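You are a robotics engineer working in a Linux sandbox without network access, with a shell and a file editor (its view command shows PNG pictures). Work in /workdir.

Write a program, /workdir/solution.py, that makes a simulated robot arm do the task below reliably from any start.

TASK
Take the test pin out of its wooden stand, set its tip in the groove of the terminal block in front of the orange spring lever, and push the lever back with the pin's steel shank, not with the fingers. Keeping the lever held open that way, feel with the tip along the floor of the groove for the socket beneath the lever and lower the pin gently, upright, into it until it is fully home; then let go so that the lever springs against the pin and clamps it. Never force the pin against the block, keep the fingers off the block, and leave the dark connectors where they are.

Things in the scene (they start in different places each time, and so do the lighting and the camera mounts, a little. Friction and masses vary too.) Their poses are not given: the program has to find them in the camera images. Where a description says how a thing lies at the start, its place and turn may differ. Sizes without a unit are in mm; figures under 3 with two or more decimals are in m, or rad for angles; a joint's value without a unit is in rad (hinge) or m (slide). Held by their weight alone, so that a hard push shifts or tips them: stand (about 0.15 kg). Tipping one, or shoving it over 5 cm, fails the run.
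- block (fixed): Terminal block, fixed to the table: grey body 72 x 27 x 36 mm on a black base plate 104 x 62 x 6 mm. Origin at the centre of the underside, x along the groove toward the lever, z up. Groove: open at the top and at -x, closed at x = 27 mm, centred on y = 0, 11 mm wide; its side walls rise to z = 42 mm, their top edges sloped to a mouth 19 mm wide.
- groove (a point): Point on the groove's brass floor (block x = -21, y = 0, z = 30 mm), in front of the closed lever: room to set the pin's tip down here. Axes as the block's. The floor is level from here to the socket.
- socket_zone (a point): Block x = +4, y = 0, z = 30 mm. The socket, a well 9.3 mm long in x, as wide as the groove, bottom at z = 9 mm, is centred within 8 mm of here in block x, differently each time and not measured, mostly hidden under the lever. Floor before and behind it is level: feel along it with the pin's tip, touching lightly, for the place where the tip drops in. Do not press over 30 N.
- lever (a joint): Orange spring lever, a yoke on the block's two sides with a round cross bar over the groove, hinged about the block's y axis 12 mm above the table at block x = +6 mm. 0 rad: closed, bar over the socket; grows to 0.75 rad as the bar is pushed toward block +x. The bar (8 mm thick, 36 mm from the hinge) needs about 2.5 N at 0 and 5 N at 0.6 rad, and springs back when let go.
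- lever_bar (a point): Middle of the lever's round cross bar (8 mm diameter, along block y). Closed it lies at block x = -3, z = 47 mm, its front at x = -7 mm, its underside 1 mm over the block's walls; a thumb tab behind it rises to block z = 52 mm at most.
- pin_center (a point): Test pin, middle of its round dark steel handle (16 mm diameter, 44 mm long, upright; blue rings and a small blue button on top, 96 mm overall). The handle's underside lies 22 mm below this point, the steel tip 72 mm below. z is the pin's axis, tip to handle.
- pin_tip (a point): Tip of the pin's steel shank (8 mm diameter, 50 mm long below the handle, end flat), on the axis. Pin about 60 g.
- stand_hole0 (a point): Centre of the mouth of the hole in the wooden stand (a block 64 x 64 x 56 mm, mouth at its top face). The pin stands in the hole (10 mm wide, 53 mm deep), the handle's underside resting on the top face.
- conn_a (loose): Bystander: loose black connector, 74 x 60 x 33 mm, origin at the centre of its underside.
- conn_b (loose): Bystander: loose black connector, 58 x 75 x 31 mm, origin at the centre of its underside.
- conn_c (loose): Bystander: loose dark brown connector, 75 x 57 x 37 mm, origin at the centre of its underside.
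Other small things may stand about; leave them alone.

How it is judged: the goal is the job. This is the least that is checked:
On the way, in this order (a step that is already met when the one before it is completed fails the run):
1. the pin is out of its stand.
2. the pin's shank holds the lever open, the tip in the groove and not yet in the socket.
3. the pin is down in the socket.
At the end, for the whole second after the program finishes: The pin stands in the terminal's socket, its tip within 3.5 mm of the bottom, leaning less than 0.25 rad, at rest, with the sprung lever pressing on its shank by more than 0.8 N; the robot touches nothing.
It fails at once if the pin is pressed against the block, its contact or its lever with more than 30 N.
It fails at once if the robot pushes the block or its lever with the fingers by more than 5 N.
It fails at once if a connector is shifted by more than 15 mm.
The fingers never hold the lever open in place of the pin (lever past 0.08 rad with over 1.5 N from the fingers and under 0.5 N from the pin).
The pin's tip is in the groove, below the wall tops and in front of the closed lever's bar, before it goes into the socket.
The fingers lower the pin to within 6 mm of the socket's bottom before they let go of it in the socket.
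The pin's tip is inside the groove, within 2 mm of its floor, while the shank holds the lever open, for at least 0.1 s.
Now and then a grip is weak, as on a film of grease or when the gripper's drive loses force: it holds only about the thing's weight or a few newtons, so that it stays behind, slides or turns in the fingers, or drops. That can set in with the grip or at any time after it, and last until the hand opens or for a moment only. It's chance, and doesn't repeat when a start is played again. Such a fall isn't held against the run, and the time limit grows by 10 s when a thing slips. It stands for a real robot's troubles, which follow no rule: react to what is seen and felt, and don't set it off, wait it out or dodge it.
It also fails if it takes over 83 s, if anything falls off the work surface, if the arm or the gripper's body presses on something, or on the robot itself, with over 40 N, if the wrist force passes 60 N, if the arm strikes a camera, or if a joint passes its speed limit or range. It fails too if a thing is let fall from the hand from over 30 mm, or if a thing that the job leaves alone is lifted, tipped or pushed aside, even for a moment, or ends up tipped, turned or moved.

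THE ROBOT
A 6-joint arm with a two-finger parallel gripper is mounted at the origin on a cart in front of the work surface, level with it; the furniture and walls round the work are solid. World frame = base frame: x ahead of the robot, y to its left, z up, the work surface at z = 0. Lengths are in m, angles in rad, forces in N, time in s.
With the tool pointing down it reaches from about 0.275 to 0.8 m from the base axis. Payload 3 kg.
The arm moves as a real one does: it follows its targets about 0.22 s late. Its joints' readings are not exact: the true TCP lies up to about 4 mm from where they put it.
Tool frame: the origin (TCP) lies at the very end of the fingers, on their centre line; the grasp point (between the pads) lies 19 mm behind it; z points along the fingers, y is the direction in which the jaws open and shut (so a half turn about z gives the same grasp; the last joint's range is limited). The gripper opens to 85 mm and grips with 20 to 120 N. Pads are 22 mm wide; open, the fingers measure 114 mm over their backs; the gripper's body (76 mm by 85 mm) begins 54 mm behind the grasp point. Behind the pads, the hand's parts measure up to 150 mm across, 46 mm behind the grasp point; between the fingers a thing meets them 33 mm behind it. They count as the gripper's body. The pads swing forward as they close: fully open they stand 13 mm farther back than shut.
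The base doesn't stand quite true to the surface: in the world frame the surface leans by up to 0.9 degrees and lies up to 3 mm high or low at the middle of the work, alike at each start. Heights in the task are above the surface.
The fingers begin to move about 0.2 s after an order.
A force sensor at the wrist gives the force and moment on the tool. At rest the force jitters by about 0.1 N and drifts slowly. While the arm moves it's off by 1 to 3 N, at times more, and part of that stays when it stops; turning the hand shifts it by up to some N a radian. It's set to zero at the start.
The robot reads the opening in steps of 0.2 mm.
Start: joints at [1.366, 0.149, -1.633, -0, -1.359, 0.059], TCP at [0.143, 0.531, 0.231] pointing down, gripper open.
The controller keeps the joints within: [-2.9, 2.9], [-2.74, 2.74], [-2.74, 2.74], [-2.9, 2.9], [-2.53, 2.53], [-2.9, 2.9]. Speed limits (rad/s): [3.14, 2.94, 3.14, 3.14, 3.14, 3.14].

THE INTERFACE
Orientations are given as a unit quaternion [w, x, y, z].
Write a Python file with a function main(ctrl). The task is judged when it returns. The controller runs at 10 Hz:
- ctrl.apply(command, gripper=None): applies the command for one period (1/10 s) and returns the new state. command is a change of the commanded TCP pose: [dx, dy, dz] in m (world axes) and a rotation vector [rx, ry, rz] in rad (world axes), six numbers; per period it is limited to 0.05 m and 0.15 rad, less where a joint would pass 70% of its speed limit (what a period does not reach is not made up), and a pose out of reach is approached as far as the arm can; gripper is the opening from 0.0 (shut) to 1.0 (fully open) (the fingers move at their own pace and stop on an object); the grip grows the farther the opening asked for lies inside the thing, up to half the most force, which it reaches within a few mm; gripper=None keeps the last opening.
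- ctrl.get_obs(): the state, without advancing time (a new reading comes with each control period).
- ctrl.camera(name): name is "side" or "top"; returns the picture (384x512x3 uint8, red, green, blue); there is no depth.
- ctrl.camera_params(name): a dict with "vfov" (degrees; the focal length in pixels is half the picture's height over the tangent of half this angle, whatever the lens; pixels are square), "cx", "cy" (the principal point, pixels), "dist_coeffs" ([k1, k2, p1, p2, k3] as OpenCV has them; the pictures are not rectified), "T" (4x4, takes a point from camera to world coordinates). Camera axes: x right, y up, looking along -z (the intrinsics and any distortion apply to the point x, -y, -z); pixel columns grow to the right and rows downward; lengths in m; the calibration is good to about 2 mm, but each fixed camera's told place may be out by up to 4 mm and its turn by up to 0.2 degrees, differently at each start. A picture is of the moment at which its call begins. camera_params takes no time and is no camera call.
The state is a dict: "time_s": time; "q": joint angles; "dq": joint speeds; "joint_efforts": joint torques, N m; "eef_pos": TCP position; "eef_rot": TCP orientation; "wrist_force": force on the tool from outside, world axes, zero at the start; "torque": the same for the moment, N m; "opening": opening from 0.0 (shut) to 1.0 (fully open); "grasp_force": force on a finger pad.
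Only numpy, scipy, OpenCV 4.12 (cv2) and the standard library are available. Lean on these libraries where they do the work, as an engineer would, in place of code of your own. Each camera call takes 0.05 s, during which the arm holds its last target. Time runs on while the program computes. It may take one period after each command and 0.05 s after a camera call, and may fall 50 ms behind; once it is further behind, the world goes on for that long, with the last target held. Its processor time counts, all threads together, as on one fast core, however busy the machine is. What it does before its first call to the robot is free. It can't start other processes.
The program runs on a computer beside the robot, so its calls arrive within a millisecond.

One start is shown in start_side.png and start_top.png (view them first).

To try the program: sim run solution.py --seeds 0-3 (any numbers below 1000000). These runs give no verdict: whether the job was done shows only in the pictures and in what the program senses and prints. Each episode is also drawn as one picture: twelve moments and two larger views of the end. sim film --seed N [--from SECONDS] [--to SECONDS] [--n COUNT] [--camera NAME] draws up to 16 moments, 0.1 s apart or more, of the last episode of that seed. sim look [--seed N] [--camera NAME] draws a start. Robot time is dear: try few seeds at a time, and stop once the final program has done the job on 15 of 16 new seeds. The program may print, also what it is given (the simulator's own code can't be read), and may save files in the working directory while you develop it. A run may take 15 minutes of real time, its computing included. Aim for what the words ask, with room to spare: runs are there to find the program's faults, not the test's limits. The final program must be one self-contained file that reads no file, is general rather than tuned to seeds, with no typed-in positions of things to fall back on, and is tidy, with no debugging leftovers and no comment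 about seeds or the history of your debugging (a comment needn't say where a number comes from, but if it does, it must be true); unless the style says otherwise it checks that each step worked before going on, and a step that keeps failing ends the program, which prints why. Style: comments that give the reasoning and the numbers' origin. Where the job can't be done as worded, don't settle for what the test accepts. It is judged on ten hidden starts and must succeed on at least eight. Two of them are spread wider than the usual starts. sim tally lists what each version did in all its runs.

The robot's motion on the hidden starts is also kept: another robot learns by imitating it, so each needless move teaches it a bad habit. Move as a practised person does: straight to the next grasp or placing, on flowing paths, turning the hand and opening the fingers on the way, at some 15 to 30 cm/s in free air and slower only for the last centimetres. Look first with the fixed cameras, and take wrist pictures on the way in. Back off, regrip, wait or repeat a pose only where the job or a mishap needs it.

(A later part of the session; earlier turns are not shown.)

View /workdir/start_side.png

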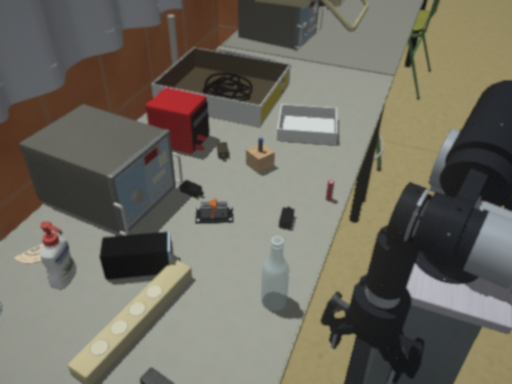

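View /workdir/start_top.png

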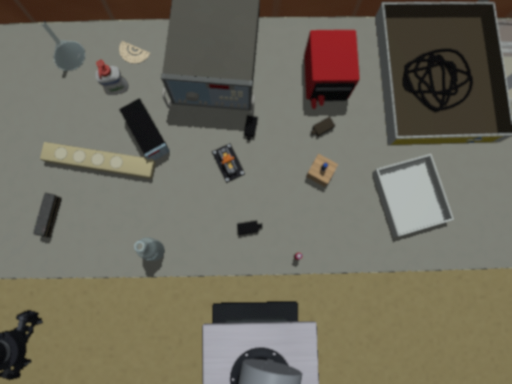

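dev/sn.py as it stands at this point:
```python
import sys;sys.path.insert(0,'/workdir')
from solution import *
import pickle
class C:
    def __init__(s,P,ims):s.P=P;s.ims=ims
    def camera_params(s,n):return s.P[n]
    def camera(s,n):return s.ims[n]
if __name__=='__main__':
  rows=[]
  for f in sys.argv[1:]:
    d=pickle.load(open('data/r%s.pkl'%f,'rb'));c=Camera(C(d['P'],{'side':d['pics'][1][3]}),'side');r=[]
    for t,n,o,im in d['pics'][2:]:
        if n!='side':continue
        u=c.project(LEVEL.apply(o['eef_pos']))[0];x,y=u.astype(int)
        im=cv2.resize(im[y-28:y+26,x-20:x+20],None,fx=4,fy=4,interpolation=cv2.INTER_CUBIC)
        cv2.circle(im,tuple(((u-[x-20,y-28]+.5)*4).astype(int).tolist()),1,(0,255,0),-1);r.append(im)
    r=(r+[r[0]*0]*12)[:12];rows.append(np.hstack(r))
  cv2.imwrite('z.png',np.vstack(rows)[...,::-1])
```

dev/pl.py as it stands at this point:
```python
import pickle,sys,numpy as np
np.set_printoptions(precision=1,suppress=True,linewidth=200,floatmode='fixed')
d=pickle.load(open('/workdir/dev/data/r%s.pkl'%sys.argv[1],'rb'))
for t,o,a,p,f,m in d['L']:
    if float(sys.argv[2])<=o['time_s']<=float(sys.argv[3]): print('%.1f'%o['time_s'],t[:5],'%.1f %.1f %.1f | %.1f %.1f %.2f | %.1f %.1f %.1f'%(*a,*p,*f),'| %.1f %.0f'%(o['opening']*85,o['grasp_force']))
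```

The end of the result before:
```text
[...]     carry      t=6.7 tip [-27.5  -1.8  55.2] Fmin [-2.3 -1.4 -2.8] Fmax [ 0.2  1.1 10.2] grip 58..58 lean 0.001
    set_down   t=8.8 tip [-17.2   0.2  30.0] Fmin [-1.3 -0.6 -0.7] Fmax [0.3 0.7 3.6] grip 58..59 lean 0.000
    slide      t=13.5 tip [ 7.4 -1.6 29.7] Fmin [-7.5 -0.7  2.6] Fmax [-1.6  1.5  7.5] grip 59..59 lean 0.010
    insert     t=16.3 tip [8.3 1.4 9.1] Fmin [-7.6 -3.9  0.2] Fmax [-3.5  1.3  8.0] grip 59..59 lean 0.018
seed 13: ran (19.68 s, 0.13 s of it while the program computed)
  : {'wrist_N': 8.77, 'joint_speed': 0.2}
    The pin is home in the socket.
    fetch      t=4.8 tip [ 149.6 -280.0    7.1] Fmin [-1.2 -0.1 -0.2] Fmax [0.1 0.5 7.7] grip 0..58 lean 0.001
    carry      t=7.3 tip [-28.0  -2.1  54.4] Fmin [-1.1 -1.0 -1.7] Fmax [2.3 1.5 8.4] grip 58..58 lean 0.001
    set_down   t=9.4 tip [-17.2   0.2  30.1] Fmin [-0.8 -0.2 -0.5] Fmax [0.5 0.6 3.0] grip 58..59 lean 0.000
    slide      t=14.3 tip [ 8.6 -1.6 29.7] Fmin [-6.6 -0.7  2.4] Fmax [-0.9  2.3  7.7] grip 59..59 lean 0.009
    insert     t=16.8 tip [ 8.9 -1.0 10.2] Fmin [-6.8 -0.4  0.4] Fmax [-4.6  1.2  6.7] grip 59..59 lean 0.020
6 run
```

```bash
cd /workdir/dev; python3 pl.py 13 15.6 17.6; echo; python3 pl.py 12 11.5 17; echo; python3 pl.py 11 12 14;echo; python3 pl.py 8 4.2 6.5; cat > en.py <<'E'
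from sn import *
r=[]
for f in sys.argv[1:]:
    d=pickle.load(open('data/r%s.pkl'%f,'rb'));c=Camera(C(d['P'],{'side':d['pics'][1][3]}),'side');j=d['job'];t=[]
    for p,im in((j['block']+.06*UP,d['pics'][-1][3]),(j['stand']+.04*UP,cv2.absdiff(d['pics'][-1][3],d['pics'][1][3]))):
        x,y=c.project(p)[0].astype(int);t.append(cv2.resize(im[y-30:y+30,x-25:x+25],None,fx=4.5,fy=4.5,interpolation=cv2.INTER_CUBIC))
    r.append(cv2.putText(np.vstack(t),f,(4,18),0,.6,(255,255,0),2))
while len(r)%8:r.append(r[0]*0)
cv2.imwrite('z.png',np.vstack([np.hstack(r[i:i+8]) for i in range(0,len(r),8)])[...,::-1])
E
python3 en.py 8 9 10 11 12 13
```

View /workdir/dev/z.png

```text
15.6 inser 11.5 0.6 18.9 | 9.3 -1.7 21.31 | -6.5 -0.1 2.9 | 14.5 59
15.7 inser 11.4 0.6 17.7 | 9.2 -1.7 20.15 | -6.6 0.3 3.7 | 14.5 59
15.8 inser 11.4 0.6 16.5 | 9.2 -1.7 18.95 | -6.5 0.3 4.0 | 14.5 59
15.9 inser 11.3 0.6 15.3 | 9.2 -1.7 17.80 | -6.8 0.2 4.1 | 14.5 59
16.0 inser 11.2 0.6 14.1 | 9.1 -1.4 16.67 | -4.8 -0.4 4.8 | 14.5 59
16.1 inser 11.2 0.6 13.2 | 9.0 -1.0 15.50 | -4.7 -0.3 4.8 | 14.5 59
16.2 inser 11.2 0.6 12.2 | 9.0 -1.0 14.42 | -5.0 -0.1 4.9 | 14.5 59
16.3 inser 11.2 0.6 11.3 | 9.0 -1.0 13.42 | -5.1 0.3 5.4 | 14.5 59
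16.4 inser 11.2 0.6 10.6 | 8.9 -1.0 12.49 | -5.3 0.3 6.0 | 14.5 59
16.5 inser 11.2 0.6 10.2 | 8.9 -1.0 11.65 | -5.7 0.6 6.2 | 14.5 59
16.6 inser 11.2 0.6 10.0 | 8.9 -1.0 11.03 | -5.3 0.4 6.4 | 14.5 59
16.7 inser 11.2 0.6 9.7 | 8.9 -1.0 10.57 | -5.3 0.5 6.6 | 14.5 59
16.8 inser 11.2 0.6 9.5 | 8.9 -1.0 10.25 | -5.7 0.5 6.7 | 14.5 59
16.9 relea 11.2 0.6 9.5 | 8.9 -1.0 10.01 | -5.3 0.4 7.2 | 14.5 59
17.0 relea 11.2 0.6 9.5 | 8.9 -1.0 9.88 | -5.1 0.7 6.9 | 14.5 59
17.1 relea 11.2 0.6 9.5 | 9.8 -0.3 9.52 | 0.1 -0.0 0.2 | 27.7 0
17.2 relea 11.2 0.6 11.5 | 10.8 0.5 9.94 | 0.1 0.4 0.6 | 39.7 0
17.3 relea 11.2 0.6 17.5 | 11.1 0.8 10.20 | 0.2 0.4 0.4 | 39.9 0
17.4 relea 11.2 0.6 27.4 | 10.8 0.6 12.45 | 0.3 0.1 -0.1 | 39.9 0
17.5 relea 11.2 0.6 41.0 | 10.5 0.2 19.60 | -0.3 -0.6 -0.2 | 39.9 0

11.5 slide -0.7 0.2 29.4 | -3.9 -1.7 30.03 | -5.5 0.6 6.8 | 14.5 59
11.6 slide -0.1 0.2 29.5 | -3.3 -1.7 30.03 | -5.7 0.7 6.7 | 14.5 59
11.7 slide 0.5 0.2 29.5 | -2.7 -1.7 30.05 | -5.7 1.1 6.2 | 14.5 59
11.8 slide 1.1 0.2 29.5 | -2.2 -1.7 30.04 | -6.0 1.0 5.9 | 14.5 59
11.9 slide 1.7 0.2 29.6 | -1.6 -1.7 30.04 | -5.5 1.3 5.4 | 14.5 59
12.0 slide 2.3 0.3 29.6 | -1.0 -1.7 30.05 | -5.2 0.9 5.2 | 14.5 59
12.1 slide 2.9 0.3 29.6 | -0.4 -1.7 30.04 | -5.9 1.1 5.3 | 14.5 59
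12.2 slide 3.5 0.3 29.6 | 0.1 -1.7 30.06 | -5.8 0.7 5.0 | 14.5 59
12.3 slide 4.1 0.3 29.6 | 0.7 -1.7 30.04 | -5.9 0.8 5.2 | 14.5 59
12.4 slide 4.7 0.4 29.6 | 1.3 -1.7 30.04 | -6.3 0.9 5.0 | 14.5 59
12.5 slide 5.3 0.4 29.6 | 1.8 -1.7 30.02 | -6.2 1.0 5.2 | 14.5 59
12.6 slide 5.9 0.4 29.6 | 2.4 -1.7 30.04 | -6.7 1.2 5.1 | 14.5 59
12.7 slide 6.5 0.4 29.6 | 2.9 -1.7 29.98 | -7.1 1.3 4.9 | 14.5 59
12.8 slide 7.1 0.5 29.6 | 3.5 -1.7 29.98 | -7.3 1.2 5.2 | 14.5 59
12.9 slide 7.7 0.5 29.6 | 4.0 -1.7 29.98 | -7.1 1.1 5.4 | 14.5 59
13.0 slide 8.3 0.6 29.6 | 4.5 -1.7 29.93 | -7.3 1.2 5.2 | 14.5 59
13.1 slide 8.9 0.6 29.6 | 5.1 -1.7 29.91 | -7.4 1.2 4.9 | 14.5 59
13.2 slide 9.5 0.6 29.6 | 5.7 -1.7 29.88 | -7.5 0.9 4.6 | 14.5 59
13.3 slide 10.1 0.7 29.6 | 6.2 -1.6 29.86 | -7.3 1.4 4.3 | 14.5 59
13.4 slide 10.7 0.7 29.6 | 6.8 -1.6 29.80 | -7.3 1.2 3.5 | 14.5 59
13.5 slide 11.3 0.7 29.6 | 7.4 -1.6 29.67 | -7.0 0.9 2.6 | 14.5 59
13.6 inser 10.7 0.7 29.3 | 7.9 -1.7 29.49 | -5.3 1.3 0.2 | 14.5 59
13.7 inser 10.7 0.8 28.9 | 8.2 -1.6 29.32 | -5.6 0.6 1.4 | 14.5 59
13.8 inser 10.7 0.8 28.6 | 8.3 -1.6 29.17 | -5.1 0.5 1.8 | 14.5 59
13.9 inser 10.7 0.8 28.2 | 8.4 -1.5 29.02 | -5.1 0.3 1.6 | 14.5 59
14.0 inser 10.7 0.8 27.9 | 8.8 -1.0 28.74 | -5.3 -1.5 0.8 | 14.5 59
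14.1 inser 10.7 0.7 27.4 | 9.1 -0.7 28.43 | -6.5 -0.4 1.9 | 14.5 59
14.2 inser 10.6 0.7 26.7 | 9.1 -0.7 28.07 | -6.8 -0.1 2.0 | 14.5 59
14.3 inser 10.5 0.7 25.8 | 9.1 -0.7 27.54 | -7.6 -0.4 2.4 | 14.5 59
14.4 inser 10.4 0.7 24.7 | 9.1 -0.7 26.87 | -7.4 -0.4 2.2 | 14.5 59
14.5 inser 10.3 0.7 23.5 | 9.0 -0.7 26.02 | -7.5 -0.3 2.6 | 14.5 59
14.6 inser 10.2 0.7 22.3 | 9.0 -0.8 24.96 | -7.3 -0.2 2.5 | 14.5 59
14.7 inser 10.1 0.7 21.1 | 8.8 -0.4 23.83 | -5.4 -0.4 1.5 | 14.5 59
14.8 inser 10.1 0.7 19.9 | 8.6 0.1 22.67 | -4.5 -0.7 1.6 | 14.5 59
14.9 inser 10.1 0.7 18.7 | 8.2 1.0 21.45 | -5.1 -1.5 1.3 | 14.5 59
15.0 inser 10.1 0.7 17.5 | 7.9 1.9 20.25 | -4.1 -3.1 1.9 | 14.5 59
15.1 inser 10.1 0.5 16.3 | 7.8 2.0 19.10 | -4.3 -3.6 2.5 | 14.5 59
15.2 inser 10.1 0.2 15.1 | 7.8 2.0 17.90 | -4.0 -3.8 2.6 | 14.5 59
15.3 inser 10.1 -0.0 13.9 | 7.7 2.0 16.71 | -3.5 -3.9 2.9 | 14.5 59
15.4 inser 10.1 -0.3 12.7 | 7.7 2.0 15.52 | -3.5 -3.7 2.6 | 14.5 59
15.5 inser 10.2 -0.5 11.5 | 7.8 1.8 14.32 | -4.9 -2.6 2.5 | 14.5 59
15.6 inser 10.2 -0.6 10.4 | 8.2 1.6 13.14 | -5.2 -1.4 1.7 | 14.5 59
15.7 inser 10.2 -0.7 9.7 | 8.4 1.7 12.30 | -5.6 -2.1 2.3 | 14.5 59
15.8 inser 10.2 -0.8 9.2 | 8.4 1.6 11.34 | -6.2 -1.6 2.1 | 14.5 59
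15.9 inser 10.1 -0.9 8.8 | 8.4 1.5 10.56 | -6.4 -1.2 2.1 | 14.5 59
16.0 inser 10.1 -0.9 8.5 | 8.4 1.5 9.99 | -6.1 -0.9 1.9 | 14.5 59
16.1 inser 10.0 -0.9 8.2 | 8.4 1.5 9.58 | -6.2 -1.0 2.3 | 14.5 59
16.2 inser 10.0 -1.0 7.9 | 8.3 1.4 9.21 | -5.9 -0.9 2.2 | 14.5 59
16.3 inser 10.0 -1.0 7.6 | 8.3 1.4 9.06 | -6.1 -1.0 8.0 | 14.5 59
16.4 relea 10.0 -1.0 7.6 | 8.4 1.5 9.05 | -7.4 -2.2 8.4 | 14.5 59
16.5 relea 10.0 -1.0 7.6 | 8.5 1.6 9.02 | -8.2 -2.6 9.8 | 14.5 60
16.6 relea 10.0 -1.0 7.6 | 9.4 2.4 8.69 | -1.0 0.2 -0.5 | 27.7 1
16.7 relea 10.0 -1.0 9.6 | 9.7 2.3 8.58 | 0.0 -0.2 0.7 | 39.7 0
16.8 relea 10.0 -1.0 15.6 | 10.1 1.8 8.57 | -0.1 -0.1 0.9 | 39.9 0
16.9 relea 10.0 -1.0 25.5 | 8.7 -0.0 10.67 | -0.2 -0.2 0.4 | 39.9 0

12.0 slide 2.7 0.5 29.2 | 1.3 1.0 29.85 | -5.4 0.5 5.3 | 14.5 59
12.1 slide 3.3 0.5 29.2 | 1.8 1.0 29.80 | -5.0 0.6 4.7 | 14.5 59
12.2 slide 3.9 0.5 29.2 | 2.4 1.0 29.70 | -4.9 0.5 3.7 | 14.5 59
12.3 inser 3.3 0.5 28.9 | 2.6 0.9 29.62 | -3.8 0.6 2.3 | 14.5 59
12.4 inser 3.3 0.5 28.5 | 2.2 0.8 29.64 | -3.7 1.2 3.8 | 14.5 59
12.5 inser 3.3 0.5 28.2 | 2.2 0.9 29.53 | -4.7 0.7 6.2 | 14.5 59
12.6 inser 3.3 0.5 28.0 | 2.3 0.9 29.37 | -4.8 0.6 7.3 | 14.5 59
12.7 inser 3.3 0.5 28.0 | 2.3 0.9 29.22 | -4.7 0.7 7.8 | 14.5 59
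12.8 inser 3.3 0.5 27.9 | 2.2 0.9 29.03 | -3.0 0.7 -2.1 | 14.5 58
12.9 inser 3.3 0.5 27.6 | 2.7 0.9 28.77 | -3.7 -0.0 1.2 | 14.5 59
13.0 inser 3.3 0.5 27.1 | 2.9 1.0 28.52 | -4.2 0.2 1.4 | 14.5 59
13.1 inser 3.3 0.5 26.5 | 3.2 1.0 28.25 | -4.6 0.4 1.6 | 14.5 59
13.2 inser 3.3 0.5 25.7 | 3.4 1.1 27.82 | -4.8 0.4 1.7 | 14.5 59
13.3 inser 3.3 0.5 24.7 | 3.5 1.1 27.20 | -4.5 0.6 1.4 | 14.5 59
13.4 inser 3.3 0.5 23.5 | 3.6 1.1 26.42 | -4.3 0.5 1.3 | 14.5 59
13.5 inser 3.3 0.5 22.3 | 3.7 1.1 25.42 | -4.4 0.4 1.8 | 14.5 59
13.6 inser 3.3 0.5 21.1 | 3.7 1.2 24.29 | -4.5 0.2 1.5 | 14.5 59
13.7 inser 3.3 0.5 19.9 | 3.7 1.2 23.15 | -4.3 0.2 1.6 | 14.5 59
13.8 inser 3.3 0.5 18.7 | 3.7 1.1 21.94 | -4.4 0.3 1.5 | 14.5 59
13.9 inser 3.3 0.5 17.5 | 3.7 1.2 20.75 | -4.2 0.6 1.6 | 14.5 59

4.2 fetch 124.8 224.9 6.0 | 125.0 225.1 7.28 | 0.2 0.2 -0.2 | 26.8 0
4.3 fetch 124.8 224.9 6.0 | 125.2 225.1 7.14 | -0.0 0.4 8.5 | 14.5 58
4.4 carry 124.4 224.6 7.0 | 124.8 224.8 5.99 | 0.3 1.0 8.6 | 14.5 59
4.5 carry 124.4 224.6 13.6 | 124.7 224.8 5.93 | 0.7 -0.1 0.1 | 14.5 58
4.6 carry 124.4 224.6 24.5 | 123.5 225.0 8.21 | 0.9 -0.0 -0.8 | 15.5 16
4.7 carry 123.8 224.9 13.1 | 124.4 224.8 16.75 | -0.3 -0.0 -0.7 | 15.5 15
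4.8 retur 124.4 224.6 11.9 | 126.3 224.5 20.58 | 0.5 0.3 -0.9 | 15.5 15
4.9 retur 124.4 224.6 11.9 | 126.9 224.4 20.21 | -0.5 0.5 -0.2 | 15.5 15
5.0 retur 124.4 224.6 11.9 | 128.6 224.2 17.60 | -0.2 -0.3 -0.5 | 15.5 15
5.1 retur 124.4 224.6 11.9 | 128.5 224.3 15.44 | 0.2 0.2 -0.1 | 28.6 0
5.2 retur 124.4 224.6 10.6 | 128.0 224.3 14.46 | 0.9 -0.2 0.3 | 39.9 0
5.3 retur 124.4 224.6 7.5 | 124.8 224.8 11.71 | -0.1 0.2 0.2 | 39.9 0
5.4 retur 124.4 224.6 5.5 | 122.0 225.1 8.37 | -0.0 -0.3 -0.3 | 39.9 0
5.5 retur 124.4 224.6 4.9 | 121.9 225.2 6.26 | 0.5 -0.3 -0.2 | 39.9 0
5.6 fetch 124.4 224.6 4.9 | 122.3 225.1 5.06 | 0.3 -0.1 -0.2 | 39.9 0
5.7 fetch 124.4 224.6 4.9 | 122.6 225.1 4.51 | 0.3 0.0 -0.2 | 39.9 0
5.8 fetch 124.4 224.6 4.9 | 122.8 225.1 4.38 | 0.4 -0.0 -0.3 | 26.8 0
5.9 fetch 124.4 224.6 4.9 | 123.1 225.0 4.45 | 0.2 -0.3 7.7 | 14.5 58
6.0 carry 126.1 224.5 8.6 | 124.8 224.9 5.98 | 0.5 -0.2 7.8 | 14.5 59
6.1 carry 126.1 224.5 15.2 | 124.9 224.8 6.05 | -0.5 -0.2 2.1 | 14.5 58
6.2 carry 126.1 224.5 26.1 | 125.2 224.8 9.55 | -0.4 0.5 -1.4 | 14.5 58
6.3 carry 126.1 224.5 41.4 | 126.6 224.5 19.21 | 0.7 0.8 -1.6 | 14.5 58
6.4 carry 126.1 224.5 61.1 | 127.6 224.3 31.37 | 0.2 -0.5 -1.1 | 14.5 58
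```

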